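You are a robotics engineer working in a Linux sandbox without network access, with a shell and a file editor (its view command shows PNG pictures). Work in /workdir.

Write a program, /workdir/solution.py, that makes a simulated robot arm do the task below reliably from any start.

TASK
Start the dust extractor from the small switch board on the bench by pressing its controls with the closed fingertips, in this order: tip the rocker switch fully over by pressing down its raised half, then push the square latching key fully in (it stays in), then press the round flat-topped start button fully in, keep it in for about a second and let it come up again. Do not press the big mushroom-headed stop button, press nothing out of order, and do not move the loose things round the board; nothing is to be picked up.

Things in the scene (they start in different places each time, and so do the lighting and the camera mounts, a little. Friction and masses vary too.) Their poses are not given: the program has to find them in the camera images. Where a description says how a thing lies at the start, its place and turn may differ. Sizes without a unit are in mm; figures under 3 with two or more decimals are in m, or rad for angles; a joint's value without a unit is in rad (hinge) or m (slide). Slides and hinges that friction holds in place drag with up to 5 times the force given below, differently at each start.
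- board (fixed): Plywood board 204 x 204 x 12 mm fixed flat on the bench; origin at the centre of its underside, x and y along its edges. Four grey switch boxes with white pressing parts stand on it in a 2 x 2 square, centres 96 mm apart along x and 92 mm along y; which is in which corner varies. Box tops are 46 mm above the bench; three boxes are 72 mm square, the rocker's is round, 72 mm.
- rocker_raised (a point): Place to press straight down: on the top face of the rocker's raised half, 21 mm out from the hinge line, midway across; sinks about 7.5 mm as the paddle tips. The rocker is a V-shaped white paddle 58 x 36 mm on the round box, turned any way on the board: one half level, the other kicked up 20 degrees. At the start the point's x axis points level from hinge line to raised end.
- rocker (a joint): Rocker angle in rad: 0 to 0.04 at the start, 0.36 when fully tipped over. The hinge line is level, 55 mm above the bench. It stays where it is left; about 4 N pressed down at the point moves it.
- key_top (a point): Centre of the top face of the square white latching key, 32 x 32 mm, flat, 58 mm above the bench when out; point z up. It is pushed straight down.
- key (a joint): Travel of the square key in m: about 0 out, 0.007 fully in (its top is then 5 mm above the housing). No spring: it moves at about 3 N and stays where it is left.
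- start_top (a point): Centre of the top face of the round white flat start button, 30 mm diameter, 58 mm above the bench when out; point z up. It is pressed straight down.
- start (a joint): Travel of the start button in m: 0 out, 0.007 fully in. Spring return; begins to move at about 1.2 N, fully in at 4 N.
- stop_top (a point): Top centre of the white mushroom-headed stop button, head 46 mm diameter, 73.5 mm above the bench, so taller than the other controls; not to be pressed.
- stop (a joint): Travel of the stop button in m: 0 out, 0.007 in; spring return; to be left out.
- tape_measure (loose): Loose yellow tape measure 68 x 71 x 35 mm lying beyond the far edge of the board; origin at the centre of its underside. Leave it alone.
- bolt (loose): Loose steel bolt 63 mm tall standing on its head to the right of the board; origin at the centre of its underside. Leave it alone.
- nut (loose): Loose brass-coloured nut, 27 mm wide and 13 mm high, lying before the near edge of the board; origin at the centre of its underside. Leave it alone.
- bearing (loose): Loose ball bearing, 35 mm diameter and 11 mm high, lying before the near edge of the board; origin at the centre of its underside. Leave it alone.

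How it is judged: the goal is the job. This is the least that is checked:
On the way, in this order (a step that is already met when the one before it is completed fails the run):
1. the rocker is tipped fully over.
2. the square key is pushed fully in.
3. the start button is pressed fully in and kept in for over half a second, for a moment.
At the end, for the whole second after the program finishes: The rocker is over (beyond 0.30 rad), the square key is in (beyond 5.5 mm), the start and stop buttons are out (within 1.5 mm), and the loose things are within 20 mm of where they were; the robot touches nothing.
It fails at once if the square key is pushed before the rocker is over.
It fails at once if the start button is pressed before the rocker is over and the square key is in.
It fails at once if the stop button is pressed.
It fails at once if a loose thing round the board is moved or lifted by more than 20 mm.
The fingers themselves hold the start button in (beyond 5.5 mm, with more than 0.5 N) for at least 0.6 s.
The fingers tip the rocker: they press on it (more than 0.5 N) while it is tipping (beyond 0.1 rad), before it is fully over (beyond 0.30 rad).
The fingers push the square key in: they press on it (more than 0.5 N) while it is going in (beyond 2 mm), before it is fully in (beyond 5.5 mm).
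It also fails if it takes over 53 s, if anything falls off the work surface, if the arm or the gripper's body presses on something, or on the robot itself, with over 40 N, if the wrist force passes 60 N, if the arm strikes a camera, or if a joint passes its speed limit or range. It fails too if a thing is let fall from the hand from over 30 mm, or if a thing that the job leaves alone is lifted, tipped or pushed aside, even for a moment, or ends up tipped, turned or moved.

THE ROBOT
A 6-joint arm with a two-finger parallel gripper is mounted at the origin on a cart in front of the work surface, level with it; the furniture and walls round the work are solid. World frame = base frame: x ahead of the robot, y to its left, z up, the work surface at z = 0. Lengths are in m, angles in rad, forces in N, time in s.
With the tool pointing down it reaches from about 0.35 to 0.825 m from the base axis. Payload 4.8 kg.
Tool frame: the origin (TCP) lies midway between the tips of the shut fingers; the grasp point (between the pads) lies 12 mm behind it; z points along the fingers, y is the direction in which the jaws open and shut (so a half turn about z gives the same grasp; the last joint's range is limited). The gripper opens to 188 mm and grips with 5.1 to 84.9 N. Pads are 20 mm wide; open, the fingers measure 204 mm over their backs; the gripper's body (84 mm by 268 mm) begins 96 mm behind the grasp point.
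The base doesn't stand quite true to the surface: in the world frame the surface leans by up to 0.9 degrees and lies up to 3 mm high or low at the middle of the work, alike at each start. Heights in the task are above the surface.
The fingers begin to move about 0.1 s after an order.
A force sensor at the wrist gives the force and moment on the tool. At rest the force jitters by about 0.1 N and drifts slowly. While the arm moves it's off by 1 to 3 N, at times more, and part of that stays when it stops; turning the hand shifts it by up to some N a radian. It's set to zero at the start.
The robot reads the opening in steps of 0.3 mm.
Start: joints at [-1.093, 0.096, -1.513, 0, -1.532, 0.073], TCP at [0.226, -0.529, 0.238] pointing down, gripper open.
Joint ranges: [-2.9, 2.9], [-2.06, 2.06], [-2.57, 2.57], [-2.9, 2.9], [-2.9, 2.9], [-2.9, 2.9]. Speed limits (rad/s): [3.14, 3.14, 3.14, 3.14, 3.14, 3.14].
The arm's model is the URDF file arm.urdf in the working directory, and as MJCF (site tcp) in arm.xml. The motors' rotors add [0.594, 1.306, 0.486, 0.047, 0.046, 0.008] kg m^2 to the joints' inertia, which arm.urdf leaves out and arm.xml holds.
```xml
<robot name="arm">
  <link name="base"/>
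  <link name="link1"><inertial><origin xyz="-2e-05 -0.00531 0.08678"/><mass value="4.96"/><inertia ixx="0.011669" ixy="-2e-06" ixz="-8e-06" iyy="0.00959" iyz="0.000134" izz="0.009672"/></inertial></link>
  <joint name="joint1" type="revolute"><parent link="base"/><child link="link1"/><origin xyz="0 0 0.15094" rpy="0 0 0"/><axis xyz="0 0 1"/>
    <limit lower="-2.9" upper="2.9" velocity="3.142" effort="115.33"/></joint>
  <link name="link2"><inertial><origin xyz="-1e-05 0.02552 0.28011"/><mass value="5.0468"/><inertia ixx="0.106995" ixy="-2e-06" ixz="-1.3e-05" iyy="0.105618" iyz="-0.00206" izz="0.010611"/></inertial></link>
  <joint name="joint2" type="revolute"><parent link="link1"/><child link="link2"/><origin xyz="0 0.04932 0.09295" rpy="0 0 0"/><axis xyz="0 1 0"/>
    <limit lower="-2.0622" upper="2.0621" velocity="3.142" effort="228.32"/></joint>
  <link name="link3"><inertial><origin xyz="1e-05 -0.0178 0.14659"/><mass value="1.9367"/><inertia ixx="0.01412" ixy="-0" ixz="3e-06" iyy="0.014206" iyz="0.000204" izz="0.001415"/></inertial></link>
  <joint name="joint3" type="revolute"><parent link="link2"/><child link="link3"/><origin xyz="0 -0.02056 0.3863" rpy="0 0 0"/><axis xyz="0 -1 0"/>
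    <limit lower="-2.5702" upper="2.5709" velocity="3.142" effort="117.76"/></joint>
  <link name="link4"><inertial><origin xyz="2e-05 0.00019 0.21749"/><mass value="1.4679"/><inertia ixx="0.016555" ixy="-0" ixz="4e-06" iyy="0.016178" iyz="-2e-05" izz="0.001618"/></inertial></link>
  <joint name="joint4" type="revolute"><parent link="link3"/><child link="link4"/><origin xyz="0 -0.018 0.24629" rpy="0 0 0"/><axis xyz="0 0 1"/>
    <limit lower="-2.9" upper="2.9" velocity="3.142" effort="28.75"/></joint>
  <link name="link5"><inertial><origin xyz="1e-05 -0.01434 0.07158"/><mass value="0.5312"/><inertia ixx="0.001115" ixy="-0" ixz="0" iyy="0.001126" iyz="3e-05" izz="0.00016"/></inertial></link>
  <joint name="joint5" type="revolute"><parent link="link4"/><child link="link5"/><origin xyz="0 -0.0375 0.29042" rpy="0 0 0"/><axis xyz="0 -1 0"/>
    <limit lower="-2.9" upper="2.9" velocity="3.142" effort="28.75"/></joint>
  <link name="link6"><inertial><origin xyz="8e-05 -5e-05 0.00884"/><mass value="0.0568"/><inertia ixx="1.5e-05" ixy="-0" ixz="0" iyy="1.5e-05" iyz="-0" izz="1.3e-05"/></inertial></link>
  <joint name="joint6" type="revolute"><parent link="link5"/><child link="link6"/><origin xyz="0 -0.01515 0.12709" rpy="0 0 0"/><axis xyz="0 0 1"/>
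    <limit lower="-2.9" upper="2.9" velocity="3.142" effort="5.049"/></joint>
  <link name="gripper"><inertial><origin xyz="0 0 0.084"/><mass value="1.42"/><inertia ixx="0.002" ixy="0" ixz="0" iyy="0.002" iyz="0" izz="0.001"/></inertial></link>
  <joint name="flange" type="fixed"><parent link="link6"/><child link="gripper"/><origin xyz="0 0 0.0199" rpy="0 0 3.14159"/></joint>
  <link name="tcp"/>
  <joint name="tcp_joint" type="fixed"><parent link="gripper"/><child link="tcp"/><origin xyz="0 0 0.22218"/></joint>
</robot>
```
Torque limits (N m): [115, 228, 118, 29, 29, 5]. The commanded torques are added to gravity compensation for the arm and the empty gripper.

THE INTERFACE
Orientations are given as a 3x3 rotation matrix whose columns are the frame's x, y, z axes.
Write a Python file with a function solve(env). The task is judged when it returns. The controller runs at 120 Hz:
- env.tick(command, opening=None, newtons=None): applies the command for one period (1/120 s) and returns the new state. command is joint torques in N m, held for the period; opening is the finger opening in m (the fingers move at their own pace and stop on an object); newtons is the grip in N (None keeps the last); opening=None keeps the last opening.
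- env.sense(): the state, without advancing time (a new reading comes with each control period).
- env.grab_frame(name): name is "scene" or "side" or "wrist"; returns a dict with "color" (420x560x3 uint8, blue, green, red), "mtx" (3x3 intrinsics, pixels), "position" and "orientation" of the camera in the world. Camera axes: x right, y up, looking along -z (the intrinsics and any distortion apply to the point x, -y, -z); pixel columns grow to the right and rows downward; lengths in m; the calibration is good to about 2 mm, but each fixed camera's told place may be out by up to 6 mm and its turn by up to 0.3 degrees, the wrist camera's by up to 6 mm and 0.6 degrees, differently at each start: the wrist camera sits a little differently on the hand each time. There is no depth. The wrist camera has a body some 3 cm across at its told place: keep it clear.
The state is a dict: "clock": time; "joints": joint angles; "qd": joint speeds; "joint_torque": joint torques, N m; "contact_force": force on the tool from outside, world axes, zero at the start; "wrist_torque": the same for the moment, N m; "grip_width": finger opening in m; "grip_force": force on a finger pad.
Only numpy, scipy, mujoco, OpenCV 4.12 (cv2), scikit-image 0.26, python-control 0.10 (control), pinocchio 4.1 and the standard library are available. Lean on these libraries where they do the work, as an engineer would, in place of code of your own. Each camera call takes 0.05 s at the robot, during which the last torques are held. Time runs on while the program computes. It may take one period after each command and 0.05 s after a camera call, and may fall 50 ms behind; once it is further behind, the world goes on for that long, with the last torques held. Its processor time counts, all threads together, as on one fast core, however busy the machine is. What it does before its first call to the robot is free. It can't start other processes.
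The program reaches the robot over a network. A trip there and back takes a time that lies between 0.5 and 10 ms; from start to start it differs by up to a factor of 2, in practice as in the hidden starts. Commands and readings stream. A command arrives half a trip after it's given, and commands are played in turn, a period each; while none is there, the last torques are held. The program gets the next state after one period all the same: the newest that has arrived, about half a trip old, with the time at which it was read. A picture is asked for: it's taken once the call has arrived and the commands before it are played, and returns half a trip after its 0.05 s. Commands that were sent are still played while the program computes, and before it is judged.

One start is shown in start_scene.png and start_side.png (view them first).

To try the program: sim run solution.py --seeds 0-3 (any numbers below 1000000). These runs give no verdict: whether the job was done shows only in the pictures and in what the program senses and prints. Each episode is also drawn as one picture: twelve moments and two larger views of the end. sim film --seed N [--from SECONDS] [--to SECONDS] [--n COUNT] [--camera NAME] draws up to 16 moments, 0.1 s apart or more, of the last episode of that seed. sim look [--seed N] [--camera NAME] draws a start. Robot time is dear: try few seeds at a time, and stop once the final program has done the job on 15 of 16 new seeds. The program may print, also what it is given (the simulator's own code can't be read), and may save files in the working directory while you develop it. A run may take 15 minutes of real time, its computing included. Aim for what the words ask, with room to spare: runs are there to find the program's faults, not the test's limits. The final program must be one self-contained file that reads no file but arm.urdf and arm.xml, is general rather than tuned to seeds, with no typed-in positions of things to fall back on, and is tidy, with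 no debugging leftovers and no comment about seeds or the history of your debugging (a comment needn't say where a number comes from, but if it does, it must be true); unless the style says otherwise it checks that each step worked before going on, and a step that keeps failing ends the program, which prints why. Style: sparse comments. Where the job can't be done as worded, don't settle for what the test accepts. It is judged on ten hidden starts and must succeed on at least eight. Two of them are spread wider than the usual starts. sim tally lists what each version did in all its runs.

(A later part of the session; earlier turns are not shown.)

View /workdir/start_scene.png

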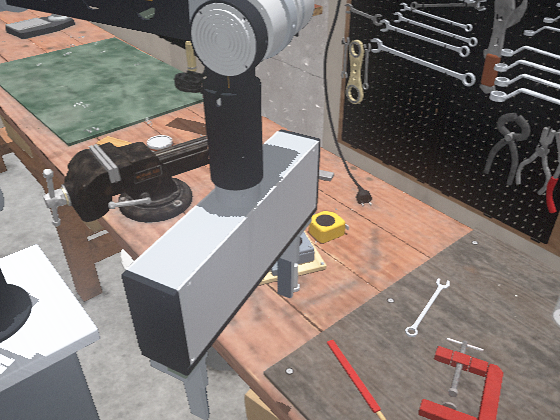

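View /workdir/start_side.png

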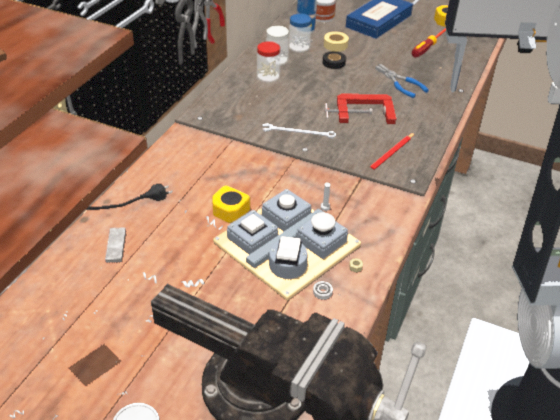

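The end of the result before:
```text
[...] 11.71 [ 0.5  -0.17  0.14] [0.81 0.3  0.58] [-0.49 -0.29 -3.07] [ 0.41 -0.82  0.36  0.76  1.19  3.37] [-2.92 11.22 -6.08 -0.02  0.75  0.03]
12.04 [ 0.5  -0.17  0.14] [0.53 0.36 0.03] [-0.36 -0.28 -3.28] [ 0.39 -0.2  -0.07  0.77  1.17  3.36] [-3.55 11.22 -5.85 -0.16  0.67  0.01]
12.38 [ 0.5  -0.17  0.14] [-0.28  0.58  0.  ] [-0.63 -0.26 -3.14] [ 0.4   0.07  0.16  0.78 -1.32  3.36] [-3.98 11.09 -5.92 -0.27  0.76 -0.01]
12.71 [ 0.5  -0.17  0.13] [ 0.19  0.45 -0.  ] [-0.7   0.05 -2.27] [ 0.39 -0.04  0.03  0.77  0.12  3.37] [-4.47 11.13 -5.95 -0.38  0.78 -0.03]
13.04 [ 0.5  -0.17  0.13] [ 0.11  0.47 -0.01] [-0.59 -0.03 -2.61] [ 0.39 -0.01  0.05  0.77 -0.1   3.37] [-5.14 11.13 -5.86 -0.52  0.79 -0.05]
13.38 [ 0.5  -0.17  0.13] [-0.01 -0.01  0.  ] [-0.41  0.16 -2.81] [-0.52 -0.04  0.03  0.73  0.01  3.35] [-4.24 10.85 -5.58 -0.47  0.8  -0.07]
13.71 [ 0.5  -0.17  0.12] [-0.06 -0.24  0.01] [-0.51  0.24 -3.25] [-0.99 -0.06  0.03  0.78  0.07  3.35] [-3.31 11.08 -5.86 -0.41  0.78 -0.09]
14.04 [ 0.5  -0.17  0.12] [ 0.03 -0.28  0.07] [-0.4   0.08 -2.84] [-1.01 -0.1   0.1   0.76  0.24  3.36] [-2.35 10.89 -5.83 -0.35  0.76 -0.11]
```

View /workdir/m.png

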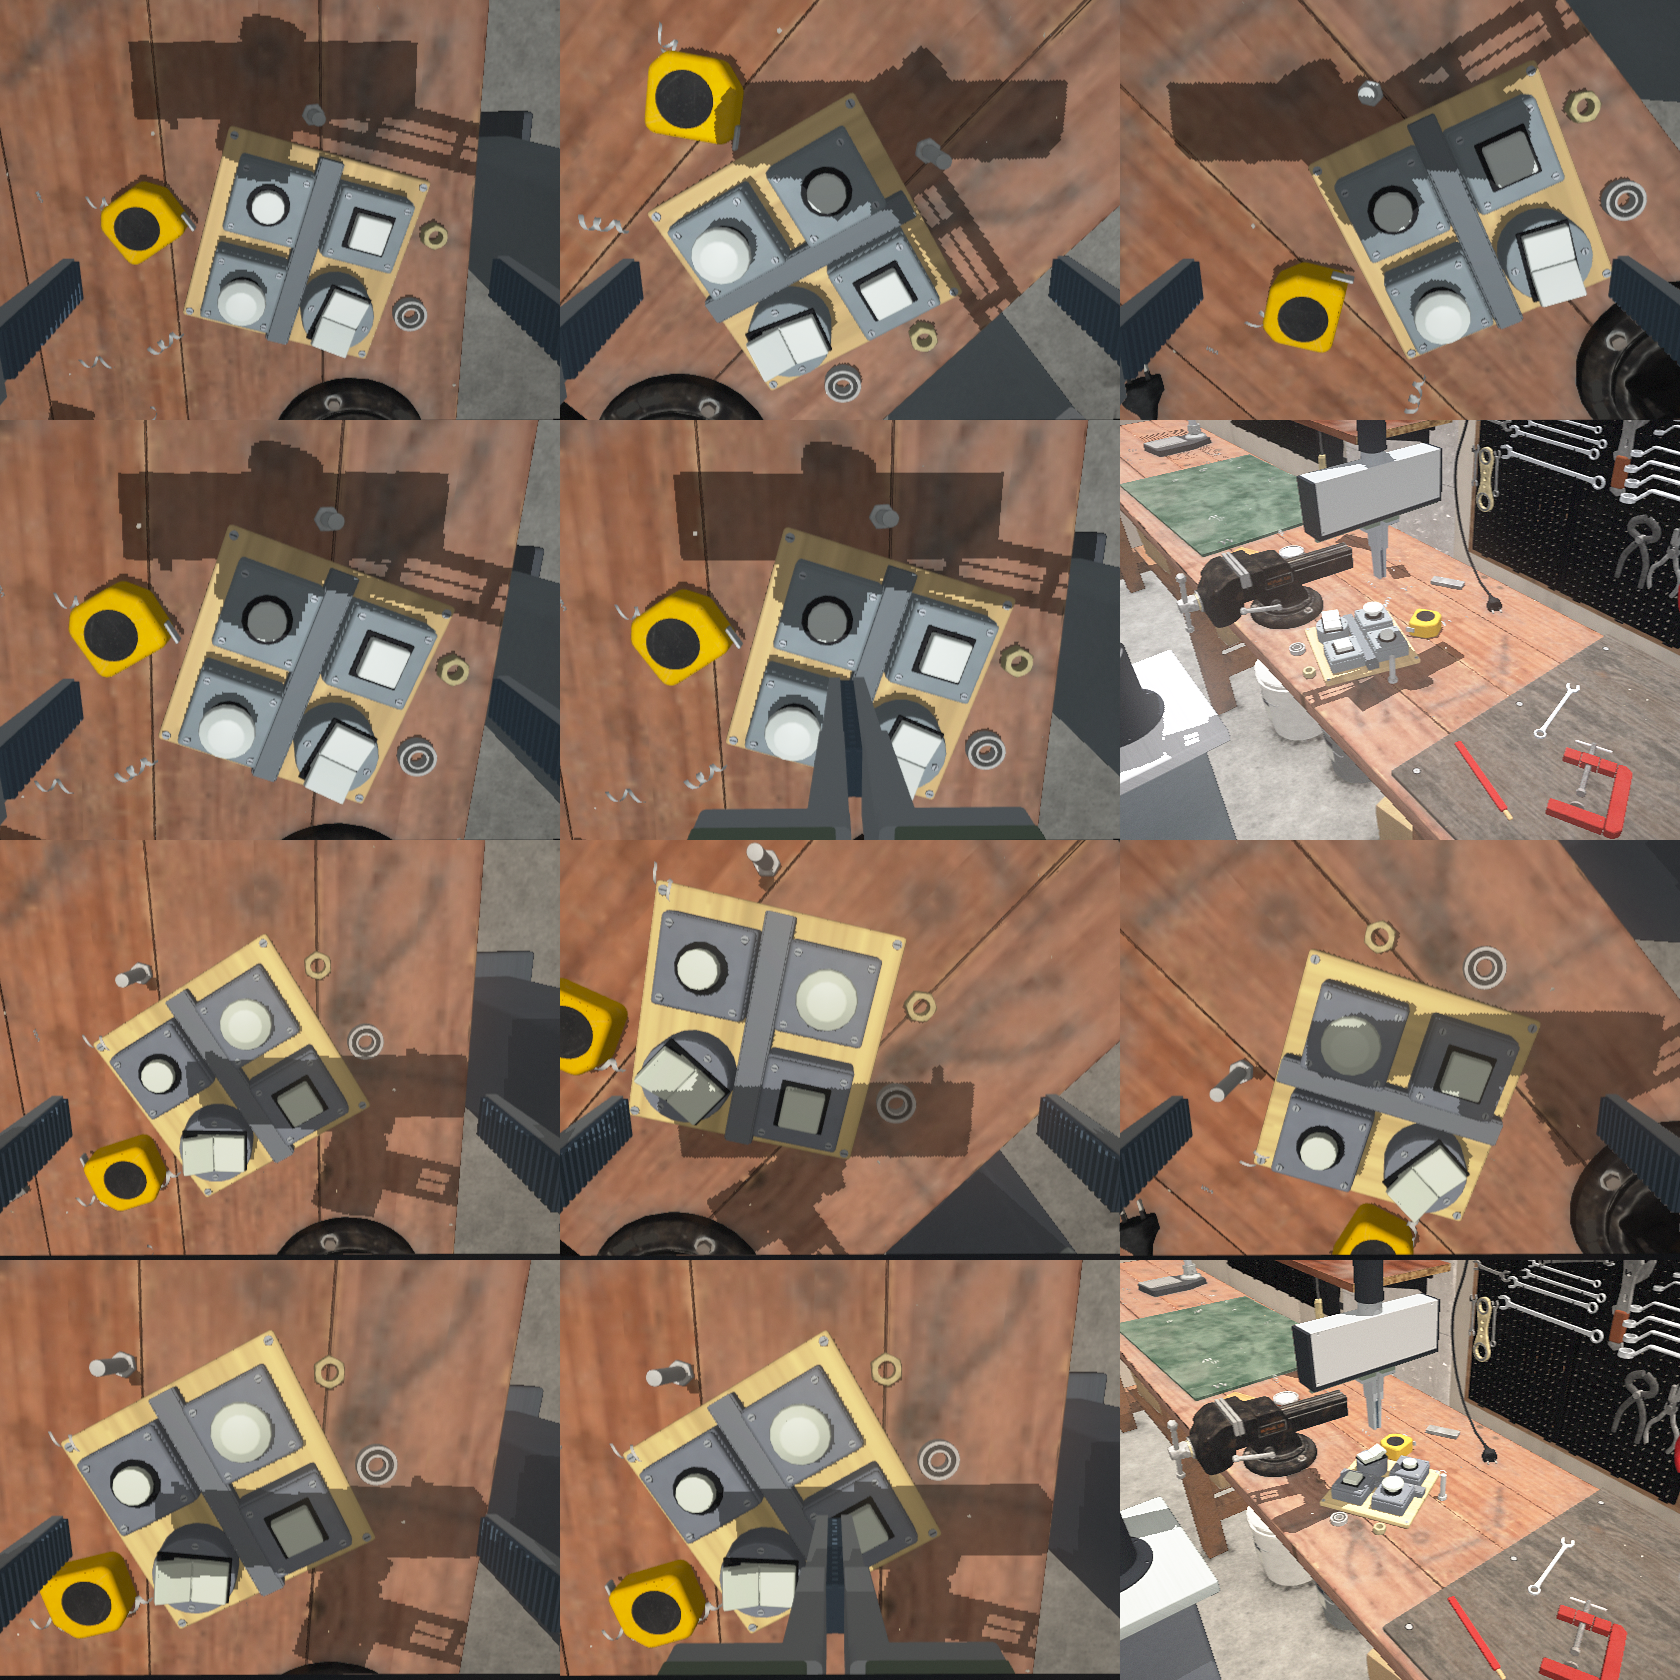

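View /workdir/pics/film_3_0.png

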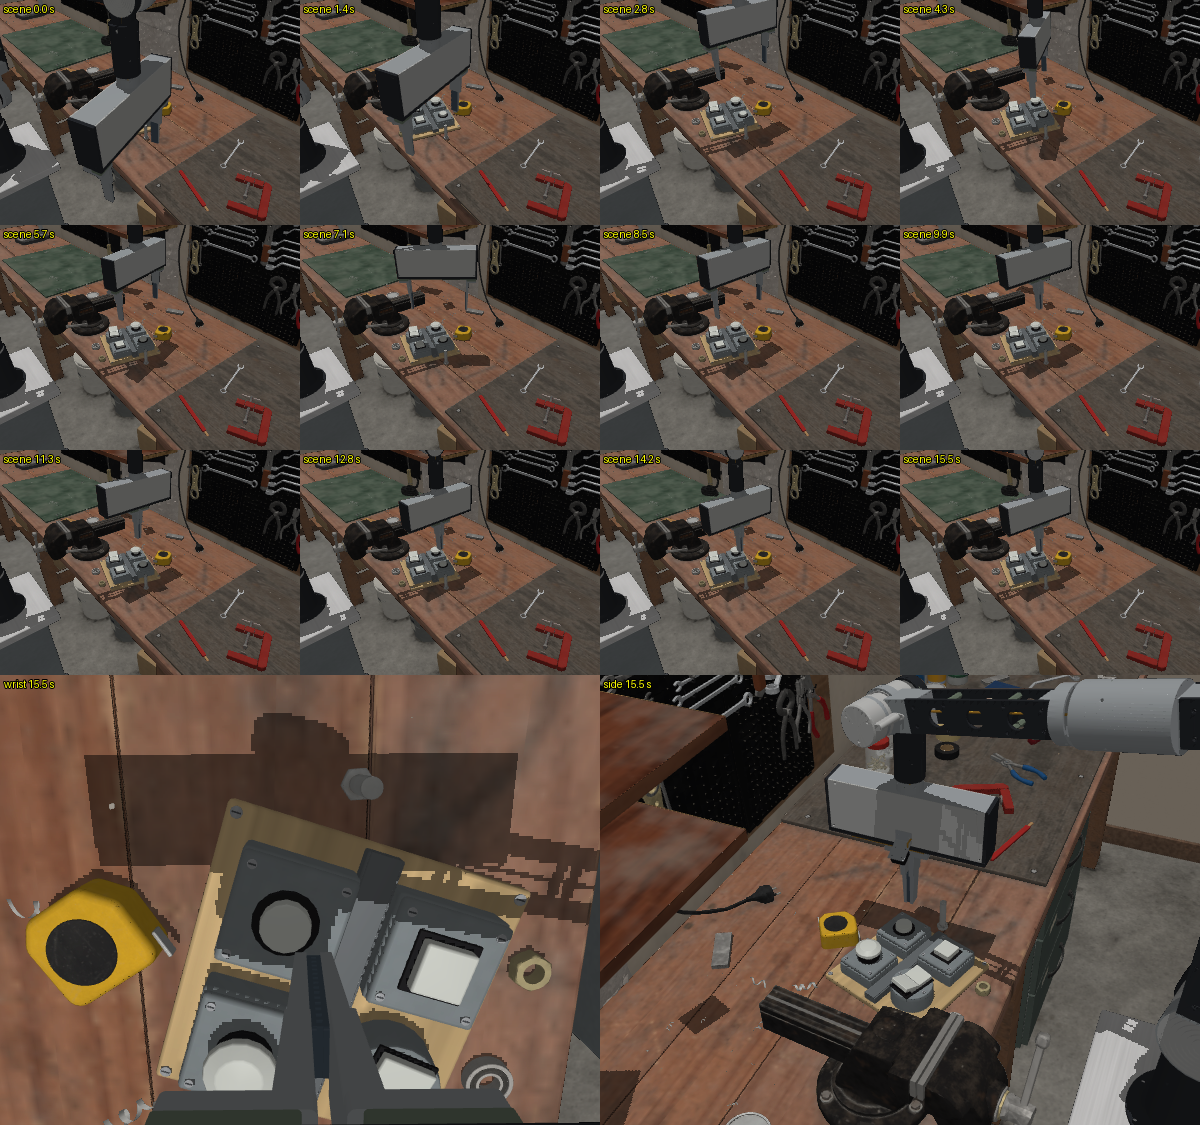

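```bash
cd /workdir; cat > t3.py <<'E'
import pickle,glob,numpy as np,cv2,mujoco
np.set_printoptions(precision=3,suppress=True,linewidth=200)
from scipy.signal import savgol_filter as sg
m=mujoco.MjModel.from_xml_path('arm.xml');m.opt.gravity[:]=0;d=mujoco.MjData(m)
rows=[]
for f in sorted(glob.glob('d/s_*.pkl')):
    o,L=pickle.load(open(f,'rb'))
    q=L[:,16:22];v=L[:,28:34];a=sg(v,15,2,deriv=1,delta=1/120,axis=0);T=[]
    for i in range(len(L)):
        d.qpos[:]=q[i];d.qvel[:]=v[i];d.qacc[:]=a[i];mujoco.mj_inverse(m,d);T.append(L[i,22:28]-d.qfrc_inverse)
    T=np.array(T)
    for j in range(6):
        k=abs(v[:,j])>.02
        A=np.c_[np.sign(v[k,j]),v[k,j],np.ones(k.sum())]
        print(j,k.sum(),np.linalg.lstsq(A,T[k,j],rcond=None)[0])
    print('qd noise',v[1150:1250].std(0),q[1150:1250].std(0), 'F',L[1500:1650,7:10].std(0))
    rows.append(np.hstack([cv2.resize(o[i][1]['color'][y:y+260,x:x+260],None,fx=3,fy=3,interpolation=cv2.INTER_CUBIC) for i,x,y in ((2,120 if rows==[] else 60,130 if rows==[] else 80),(4,170 if rows==[] else 100,140 if rows==[] else 110))]))
cv2.imwrite('m.png',np.vstack(rows))
o,L=pickle.load(open('d/s_125119.pkl','rb'))
cv2.imwrite('m2.png',cv2.resize(np.hstack([o[0][1]['color'][:300,:280],o[-1][1]['color'][:300,120:400]]),None,fx=3,fy=3))
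E
python3 t3.py
```

View /workdir/m.png

View /workdir/m2.png

```text
0 322 [2.16 2.35 2.16]
1 292 [11.027  2.131 -0.085]
2 376 [ 5.867  1.016 -0.007]
3 36 [ 1.222 -9.04  -0.034]
4 358 [ 0.768  0.694 -0.005]
5 779 [0.141 0.463 0.   ]
qd noise [0.001 0.001 0.001 0.001 0.001 0.001] [0. 0. 0. 0. 0. 0.] F [0.271 0.262 0.254]
0 321 [2.157 2.363 2.157]
1 283 [11.     2.286 -0.089]
2 380 [ 5.843  1.174 -0.003]
3 35 [  1.384 -13.933  -0.063]
4 364 [ 0.775  0.597 -0.004]
5 779 [0.141 0.463 0.   ]
qd noise [0.001 0.001 0.001 0.001 0.001 0.001] [0. 0. 0. 0. 0. 0.] F [0.198 0.231 0.312]
```

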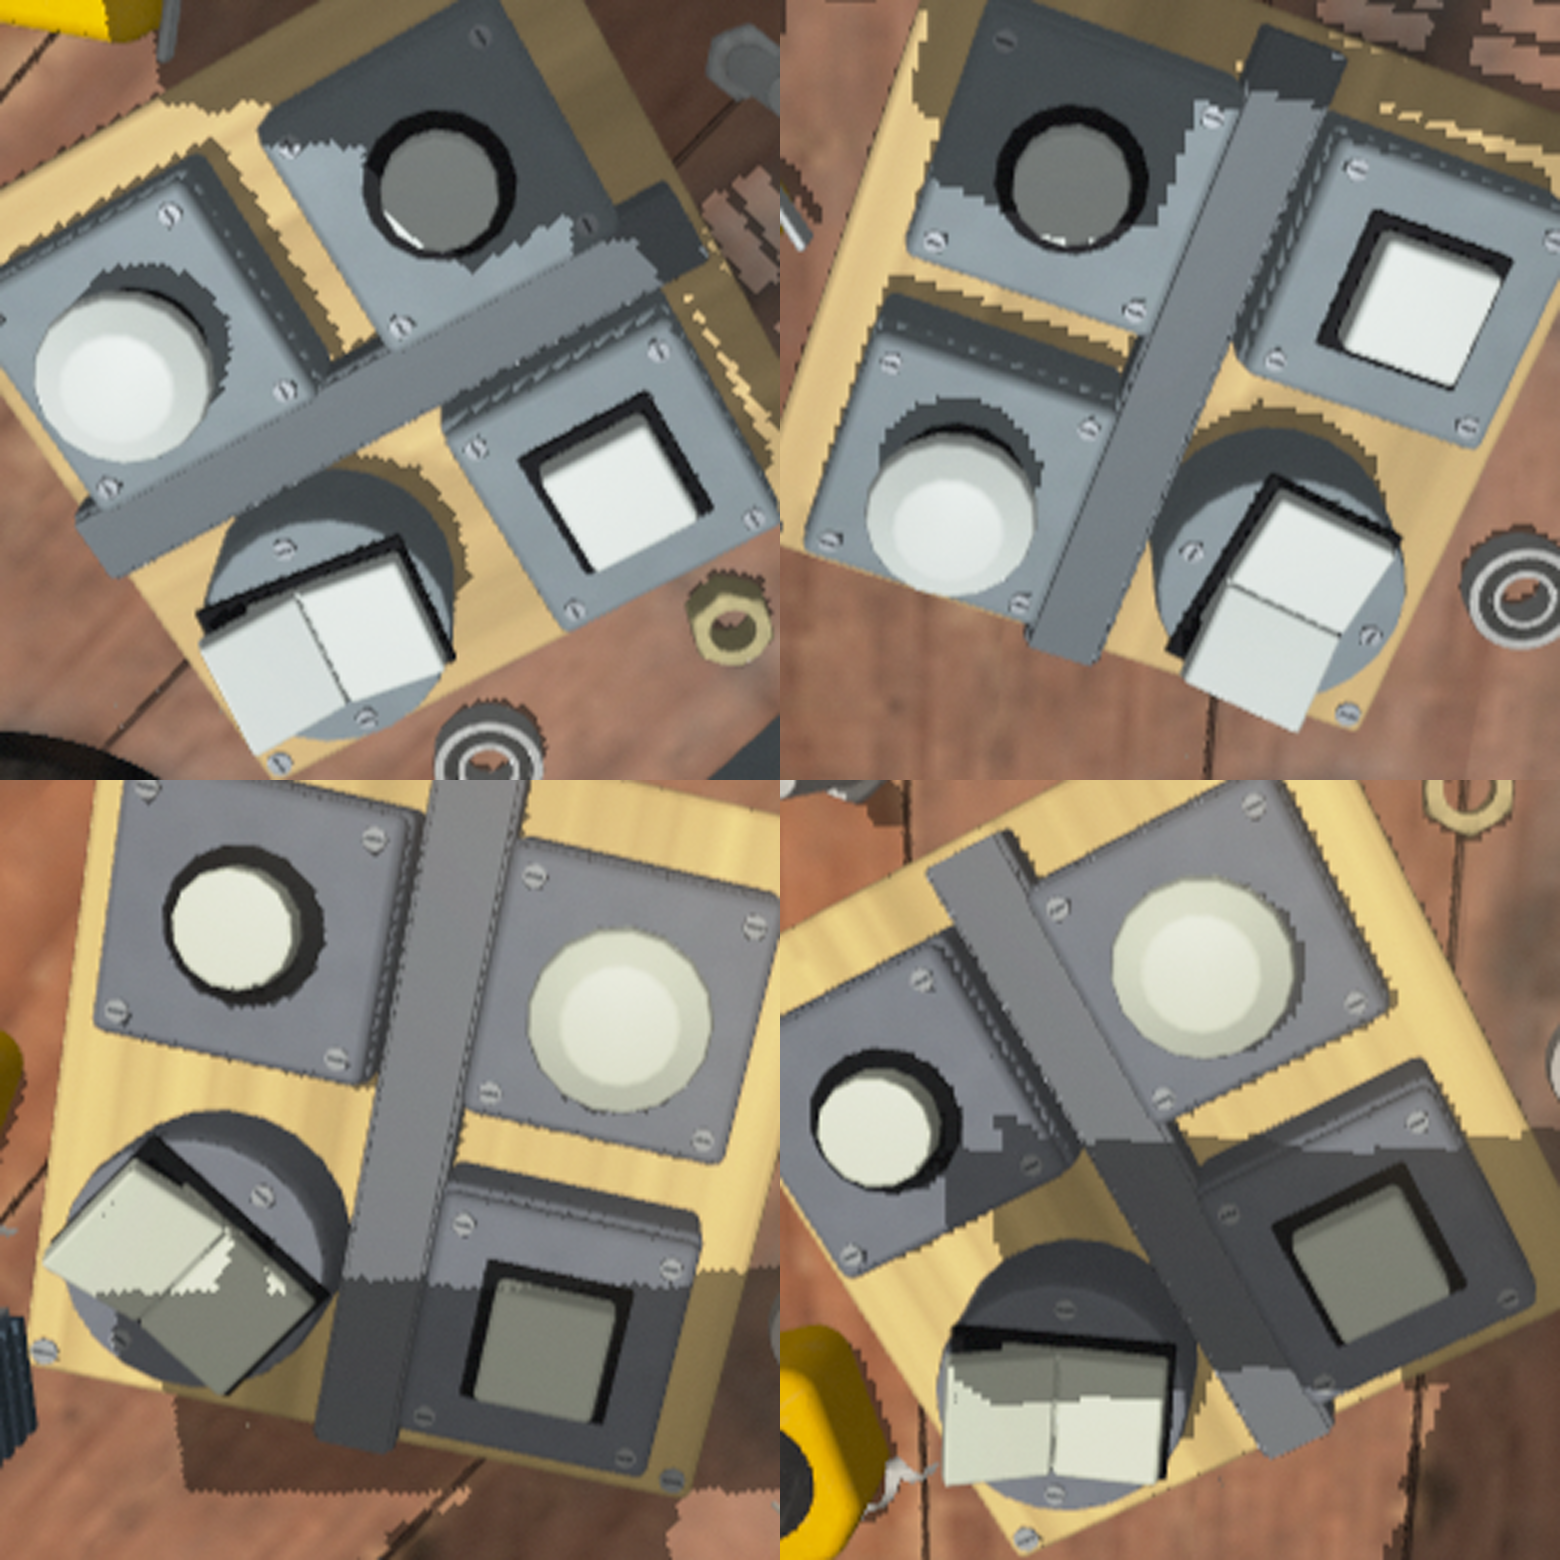

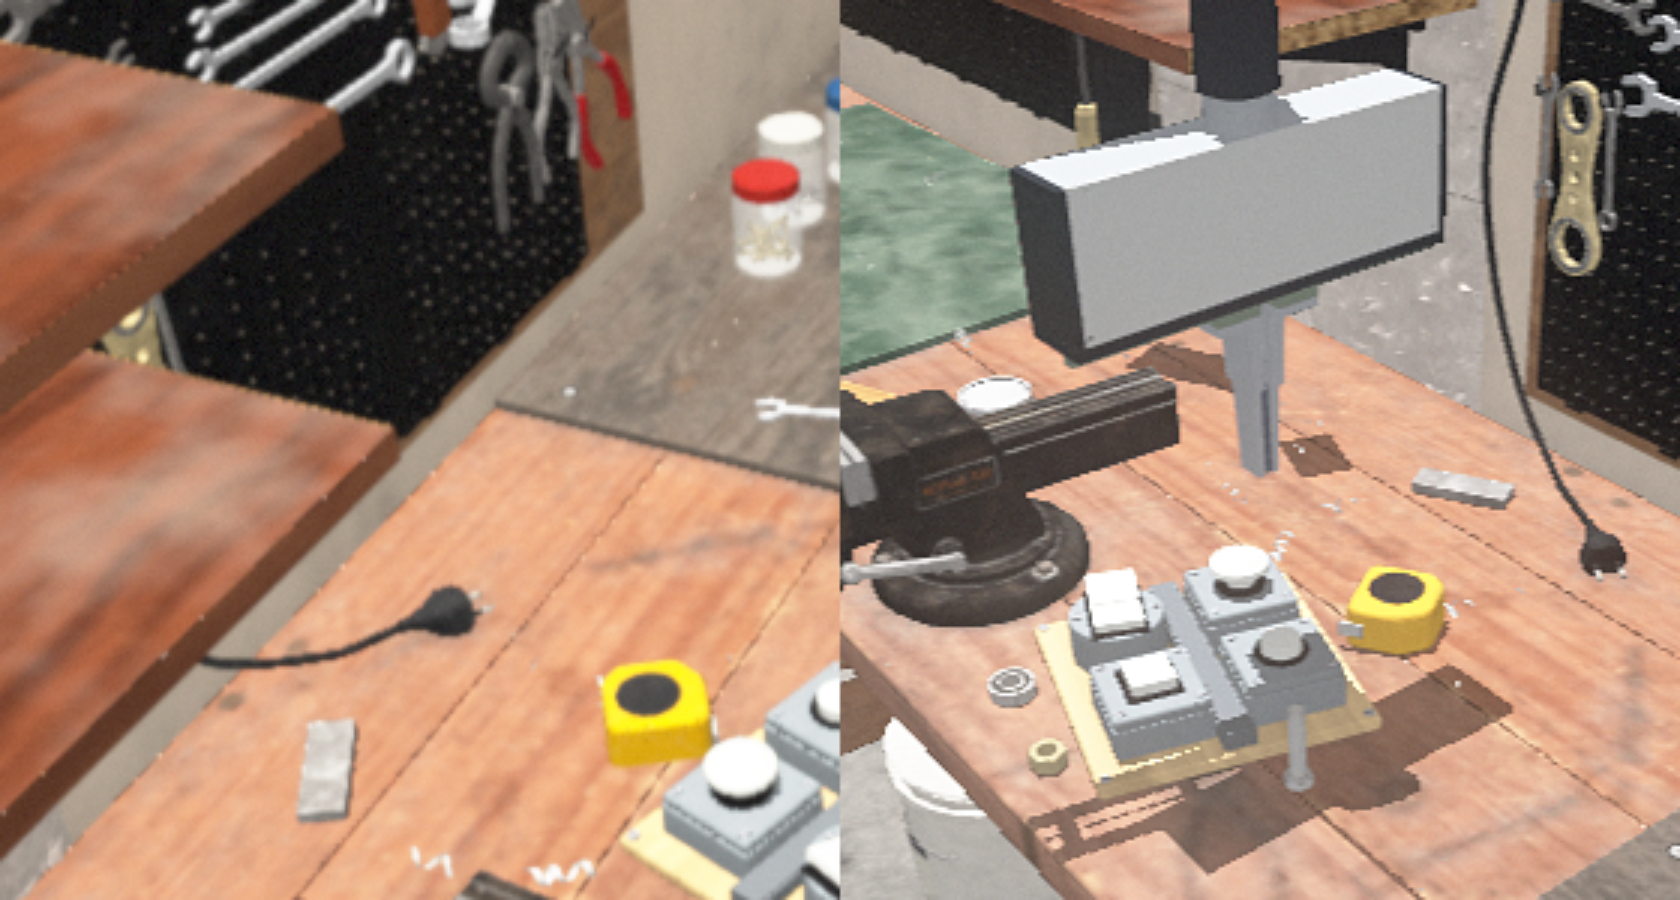

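```bash
cd /workdir; cat > solution.py <<'E'
"""Start the dust extractor: tip the rocker, latch the key, hold the start button."""
from itertools import permutations

import cv2
import mujoco
import numpy as np
from scipy.ndimage import map_coordinates
from scipy.optimize import least_squares
from scipy.spatial.transform import Rotation

cv2.setNumThreads(1)

DT = 1 / 120
TIME_LIMIT = 53.0
UP = np.array([0.0, 0.0, 1.0])

KINDS = ("rocker", "key", "start", "stop")
CORNERS = np.array([[1, 1], [-1, 1], [-1, -1], [1, -1]])
HALF_PITCH = 0.047
TOP = 0.058
HINGE = 0.055
KICK = np.radians(20)
TRAVEL = 0.007

SURVEY_HEIGHT = 0.19
TRANSIT_HEIGHT = 0.10
# Hand offset from the board centre and hand yaw; the far end of the hand stays clear of the shelves.
SURVEY = (((0.0, -0.01), -0.9), ((0.0, 0.0), 0.0), ((-0.02, -0.04), 0.5))


class Failure(Exception):
    pass


def rot_z(angle):
    c, s = np.cos(angle), np.sin(angle)
    return np.array([[c, -s, 0], [s, c, 0], [0, 0, 1]])


# ---------------------------------------------------------------- vision

def project(frame, points, mount=None):
    """Pixels of world points; mount corrects the camera's pose (shift, turn) in its own axes."""
    local = (points - frame["position"]) @ frame["orientation"]
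    if mount is not None:
        local = (local - mount[:3]) @ cv2.Rodrigues(mount[3:])[0]
    pixels = (local * [1, -1, -1]) @ frame["mtx"].T
    return pixels[..., :2] / pixels[..., 2:]


def back_project(frame, pixel, height):
    ray = frame["orientation"] @ (np.linalg.solve(frame["mtx"], [*pixel, 1]) * [1, -1, -1])
    return frame["position"] + ray * (height - frame["position"][2]) / ray[2]


def locate_board(frame):
    """Rough centre and yaw of the board: four white spots on grey, in a square, within reach."""
    cell = 0.003
    x, y = np.meshgrid(np.arange(0.25, 0.9, cell), np.arange(-0.6, 0.6, cell))
    pixels = project(frame, np.dstack([x, y, np.full_like(x, TOP)])).astype(np.float32)
    plan = cv2.remap(frame["color"], pixels, None, cv2.INTER_LINEAR).astype(np.float32) + 10
    light = np.log(plan.min(2))
    colour = np.log(plan.max(2)) - light
    radius = np.hypot(*np.mgrid[-12:13, -12:13]) * cell

    def mean(image, inner, outer):
        kernel = ((radius >= inner) & (radius <= outer)).astype(np.float32)
        return cv2.filter2D(image, -1, kernel / kernel.sum())

    contrast = mean(light, 0, 0.012) - mean(light, 0.024, 0.033)
    spot = np.tanh(contrast / 0.4) - 2.5 * mean(colour, 0, 0.024)
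    best = (-np.inf,)
    for yaw in np.radians(np.arange(-45, 45, 2)):
        shifts = np.rint(CORNERS @ rot_z(yaw)[:2, :2].T * HALF_PITCH / cell).astype(int)
        spots = np.array([np.roll(spot, (-dy, -dx), (0, 1)) for dx, dy in shifts])
        score = spots.mean(0) + 0.5 * spots.min(0)
        i = np.unravel_index(score.argmax(), score.shape)
        best = max(best, (score[i], x[i], y[i], yaw))
    return np.array(best[1:3]), best[3]


def outline(kind):
    """Rim points of a control about its box centre, their outward normals and the depth of its sides."""
    if kind in ("start", "stop"):
        radius, height, depth = (0.015, TOP, 0.010) if kind == "start" else (0.023, 0.067, 0.002)
        angles = np.arange(32) * np.pi / 16
        normals = np.c_[np.cos(angles), np.sin(angles), 0 * angles]
        return radius * normals + height * UP, normals, depth
    a, b, depth = (0.016, 0.016, 0.010) if kind == "key" else (0.029, 0.018, 0.006)
    along, across = np.linspace(0.003 - a, a - 0.003, round(a / 0.002)), np.linspace(0.003 - b, b - 0.003, 8)
    rows = [(s * a, t, TOP, s, 0, 0) for s in (1, -1) for t in across]
    rows += [(t, s * b, TOP, 0, s, 0) for s in (1, -1) for t in along]
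    points, normals = np.hsplit(np.array(rows), 2)
    if kind == "rocker":
        raised = points[:, 0] > 0
        kick = Rotation.from_euler("y", -KICK).as_matrix()
        points[raised] = (points[raised] - HINGE * UP) @ kick.T + HINGE * UP
        normals[raised] = normals[raised] @ kick.T
    return points, normals, depth


OUTLINES = {kind: outline(kind) for kind in KINDS}


def silhouette(frame, kind, origin, rot, mount=None):
    """Image points and outward image normals of a control's white silhouette."""
    points, normals, depth = OUTLINES[kind]
    points, normals = points @ rot.T + origin, normals @ rot.T
    side_shows = np.sum(normals * (frame["position"] - points), 1) > 0
    points = points - depth * side_shows[:, None] * UP
    pixels = project(frame, points, mount)
    outward = project(frame, points + 0.001 * normals, mount) - pixels
    return pixels, outward / np.linalg.norm(outward, axis=1, keepdims=True)


class View:
    """A wrist picture as log-brightness slopes, which shadows hardly change."""

    REACH = 40

    def __init__(self, frame):
        self.frame = frame
        grey = cv2.GaussianBlur(frame["color"].min(2).astype(np.float32), (0, 0), 0.8)
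        self.log = np.log(grey + 20)
        gy, gx = np.gradient(self.log)
        scale = 1 / np.sqrt(gx ** 2 + gy ** 2 + 0.08 ** 2)
        self.pad = 2 * self.REACH
        self.gx, self.gy = (np.pad(g * scale, self.pad) for g in (gx, gy))

    def match(self, kind, origin, yaw):
        """How well the silhouette lies on bright-inside edges, for each image shift."""
        pixels, normals = silhouette(self.frame, kind, origin, rot_z(yaw))
        size = 2 * self.REACH + 1
        score = np.zeros((size, size), np.float32)
        corners = np.rint(pixels).astype(int) + self.pad - self.REACH
        for (u, v), (nx, ny) in zip(corners, normals.astype(np.float32)):
            if 0 <= u <= self.gx.shape[1] - size and 0 <= v <= self.gx.shape[0] - size:
                window = np.s_[v:v + size, u:u + size]
                score -= nx * self.gx[window] + ny * self.gy[window]
        return score / len(pixels)

    def edges(self, pixels, normals, reach):
        """The strongest bright-to-dark step along each normal, and whether there is one."""
        steps = np.arange(-reach - 0.5, reach + 0.6, 0.25)
        samples = pixels[:, None] + steps[:, None] * normals[:, None]
        profile = map_coordinates(self.log, [samples[..., 1], samples[..., 0]], order=1, mode="nearest")
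        drop = profile[:, :-4] - profile[:, 4:]
        return pixels + steps[2:-2][drop.argmax(1), None] * normals, drop.max(1) > 0.06


class Board:
    """Board pose, switch layout and rocker direction, fitted along with the wrist camera's mounting."""

    # Board x, y, z, two leans, yaw; pitch difference; rocker yaw; edge bias; camera shift and turn.
    SPREAD = np.array([1, 1, 0.003, 0.01, 0.01, 10, 0.002, 10, 1] + [0.004] * 3 + [0.007] * 3)

    def __init__(self, views, corners, centre, yaw, rocker_yaw):
        self.views, self.corners = views, corners
        self.prior = np.r_[centre, 0, 0, 0, yaw, 0, rocker_yaw, np.zeros(7)]
        self.params = self.prior.copy()

    def pose(self, kind, params):
        lean = cv2.Rodrigues(np.r_[params[3:5], 0])[0]
        rot = lean @ rot_z(params[5])
        offset = self.corners[kind] * (HALF_PITCH + params[6] * np.array([1, -1]))
        return params[:3] + rot[:, :2] @ offset, lean @ rot_z(params[7]) if kind == "rocker" else rot

    def silhouettes(self, params):
        poses = {kind: self.pose(kind, params) for kind in KINDS}
        for view in self.views:
            for kind in KINDS:
                pixels, normals = silhouette(view.frame, kind, *poses[kind], params[9:])
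                yield view, pixels + params[8] * normals, normals

    def adjust(self, misfit):
        def residuals(params):
            return np.r_[misfit(params), (params - self.prior) / self.SPREAD]

        self.params = least_squares(residuals, self.params, loss="soft_l1", max_nfev=8,
                                    x_scale=np.minimum(self.SPREAD, 0.01)).x

    def fit_centres(self, seen):
        self.adjust(lambda params: np.concatenate([
            project(view.frame, self.pose(kind, params)[0] + TOP * UP, params[9:]) - pixel
            for view, kind, pixel in seen]) / 2)

    def fit_edges(self):
        for reach in (6, 4, 2.5):
            found = [view.edges(pixels, normals, reach) for view, pixels, normals in self.silhouettes(self.params)]

            def misfit(params):
                return [np.sum((pixels - edge) * normals, 1) * good
                        for (_, pixels, normals), (edge, good) in zip(self.silhouettes(params), found)]

            self.adjust(lambda params: np.concatenate(misfit(params)))
        on_edge = [np.mean(good & (abs(error) < 1.25)) for error, (_, good) in zip(misfit(self.params), found)]
        self.support = dict(zip(KINDS, np.reshape(on_edge, (-1, len(KINDS))).mean(0)))

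    def press_point(self, kind):
        origin, rot = self.pose(kind, self.params)
        if kind == "rocker":
            return origin + rot @ [0.021, 0, TOP + 0.021 * np.tan(KICK)]
        return origin + TOP * rot[:, 2]


def read_board(frames, centre, yaw):
    """Tell the four controls apart near the rough board pose and fit the model to their edges."""
    views = [View(frame) for frame in frames]
    slots = np.c_[centre + HALF_PITCH * CORNERS @ rot_z(yaw)[:2, :2].T, np.zeros(4)]
    turns = np.radians(np.arange(0, 360, 10))
    slack = cv2.getStructuringElement(cv2.MORPH_ELLIPSE, (17, 17))

    # maps[view][slot][kind] stacks one score map per trial yaw.
    maps = [[{kind: np.array([view.match(kind, slot, turn) for turn in (turns if kind == "rocker" else [yaw])])
              for kind in KINDS} for slot in slots] for view in views]
    loose = [[{kind: cv2.dilate(stack.max(0), slack) for kind, stack in slot.items()} for slot in view]
             for view in maps]

    def together(view, layout):
        return sum(slot[kind] for slot, kind in zip(view, layout))

    layout = max(permutations(KINDS), key=lambda order: sum(together(view, order).max() for view in loose))

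    seen, votes = [], 0
    for view, view_maps, view_loose in zip(views, maps, loose):
        total = together(view_loose, layout)
        near = np.zeros(total.shape, np.uint8)
        near.flat[total.argmax()] = 1
        near = cv2.dilate(near, slack)
        for slot, slot_maps, kind in zip(slots, view_maps, layout):
            stack = slot_maps[kind] * near
            _, v, u = np.unravel_index(stack.argmax(), stack.shape)
            seen.append((view, kind, project(view.frame, slot + TOP * UP) + [u - View.REACH, v - View.REACH]))
            if kind == "rocker":
                votes = votes + stack.max((1, 2))

    fits = []
    for flip in (0, np.pi):
        board = Board(views, dict(zip(layout, CORNERS)), centre, yaw, turns[votes.argmax()] + flip)
        board.fit_centres(seen)
        board.fit_edges()
        fits.append(board)
    other, board = sorted(fits, key=lambda fit: fit.support["rocker"])
    board.margin = board.support["rocker"] - other.support["rocker"]
    return board
E
cat > t4.py <<'E'
import pickle,glob,time,sys,numpy as np,cv2
import solution as S
np.set_printoptions(precision=3,suppress=True,linewidth=200)
def draw(b):
    ims={id(v):cv2.resize(v.frame['color'],None,fx=2,fy=2,interpolation=cv2.INTER_CUBIC) for v in b.views}
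    for i,(v,p,n) in enumerate(b.silhouettes(b.params)):
        for x in p: cv2.circle(ims[id(v)],tuple(np.rint(x*2+.5).astype(int).tolist()),1,[(0,0,255),(0,200,0),(255,0,0),(255,0,255)][i%4],-1)
    out=[]
    for v in b.views:
        cv2.circle(ims[id(v)],tuple(np.rint(S.project(v.frame,b.press_point('rocker'),b.params[9:])*2).astype(int).tolist()),5,(0,0,255),-1)
        c=S.project(v.frame,b.params[:3]+[0,0,.058],b.params[9:])*2
        out.append(cv2.getRectSubPix(ims[id(v)],(560,560),tuple(c)))
    return np.hstack(out)
if __name__=='__main__':
  rows=[]
  for f in sorted(glob.glob('d/s_*.pkl')):
    o,L=pickle.load(open(f,'rb'))
    t=time.time();c,y=S.locate_board(o[0][1]);print(c,y,time.time()-t,S.locate_board(o[-1][1]),S.locate_board(o[1][1]))
    t=time.time();b=S.read_board([x[1] for x in o[2:5]],c,y);print(time.time()-t,b.params[[0,1,2,6,9,10,11]]*1e3,np.degrees(b.params[[3,4,5,7,12,13,14]]),b.params[8],b.support,b.margin)
    rows.append(draw(b))
  cv2.imwrite('m.png',np.vstack(rows))
E
python3 t4.py; for s in $(seq 100 135); do sim look --seed $s --camera side; done | tail -1
```

View /workdir/m.png

```text
[ 0.478 -0.099] -0.29670597283903605 0.11793279647827148 (array([ 0.484, -0.105]), np.float64(-0.2617993877991494)) (array([ 0.478, -0.105]), np.float64(-0.2617993877991494))
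2.2696030139923096 [ 478.681 -110.63     0.678    0.872   -0.594    1.243   -0.812] [ -0.82   -0.108 -17.402  64.601   0.413  -0.071  -0.06 ] -0.10640156869593287 {'rocker': np.float64(0.9166666666666666), 'key': np.float64(1.0), 'start': np.float64(1.0), 'stop': np.float64(0.6666666666666666)} 0.35606060606060597
[ 0.544 -0.132] 0.6108652381980153 0.1057591438293457 (array([ 0.544, -0.129]), np.float64(0.5410520681182421)) (array([ 0.544, -0.123]), np.float64(0.5759586531581288))
2.4938342571258545 [ 542.169 -127.162    0.327    1.471    3.661    0.879   -0.443] [-0.453  1.468 30.156 -2.064  0.336 -0.126  0.021] -0.2928152740162426 {'rocker': np.float64(0.6060606060606061), 'key': np.float64(1.0), 'start': np.float64(0.9270833333333334), 'stop': np.float64(0.3020833333333333)} 0.022727272727272707
picture: /workdir/pics/look_43.png
```

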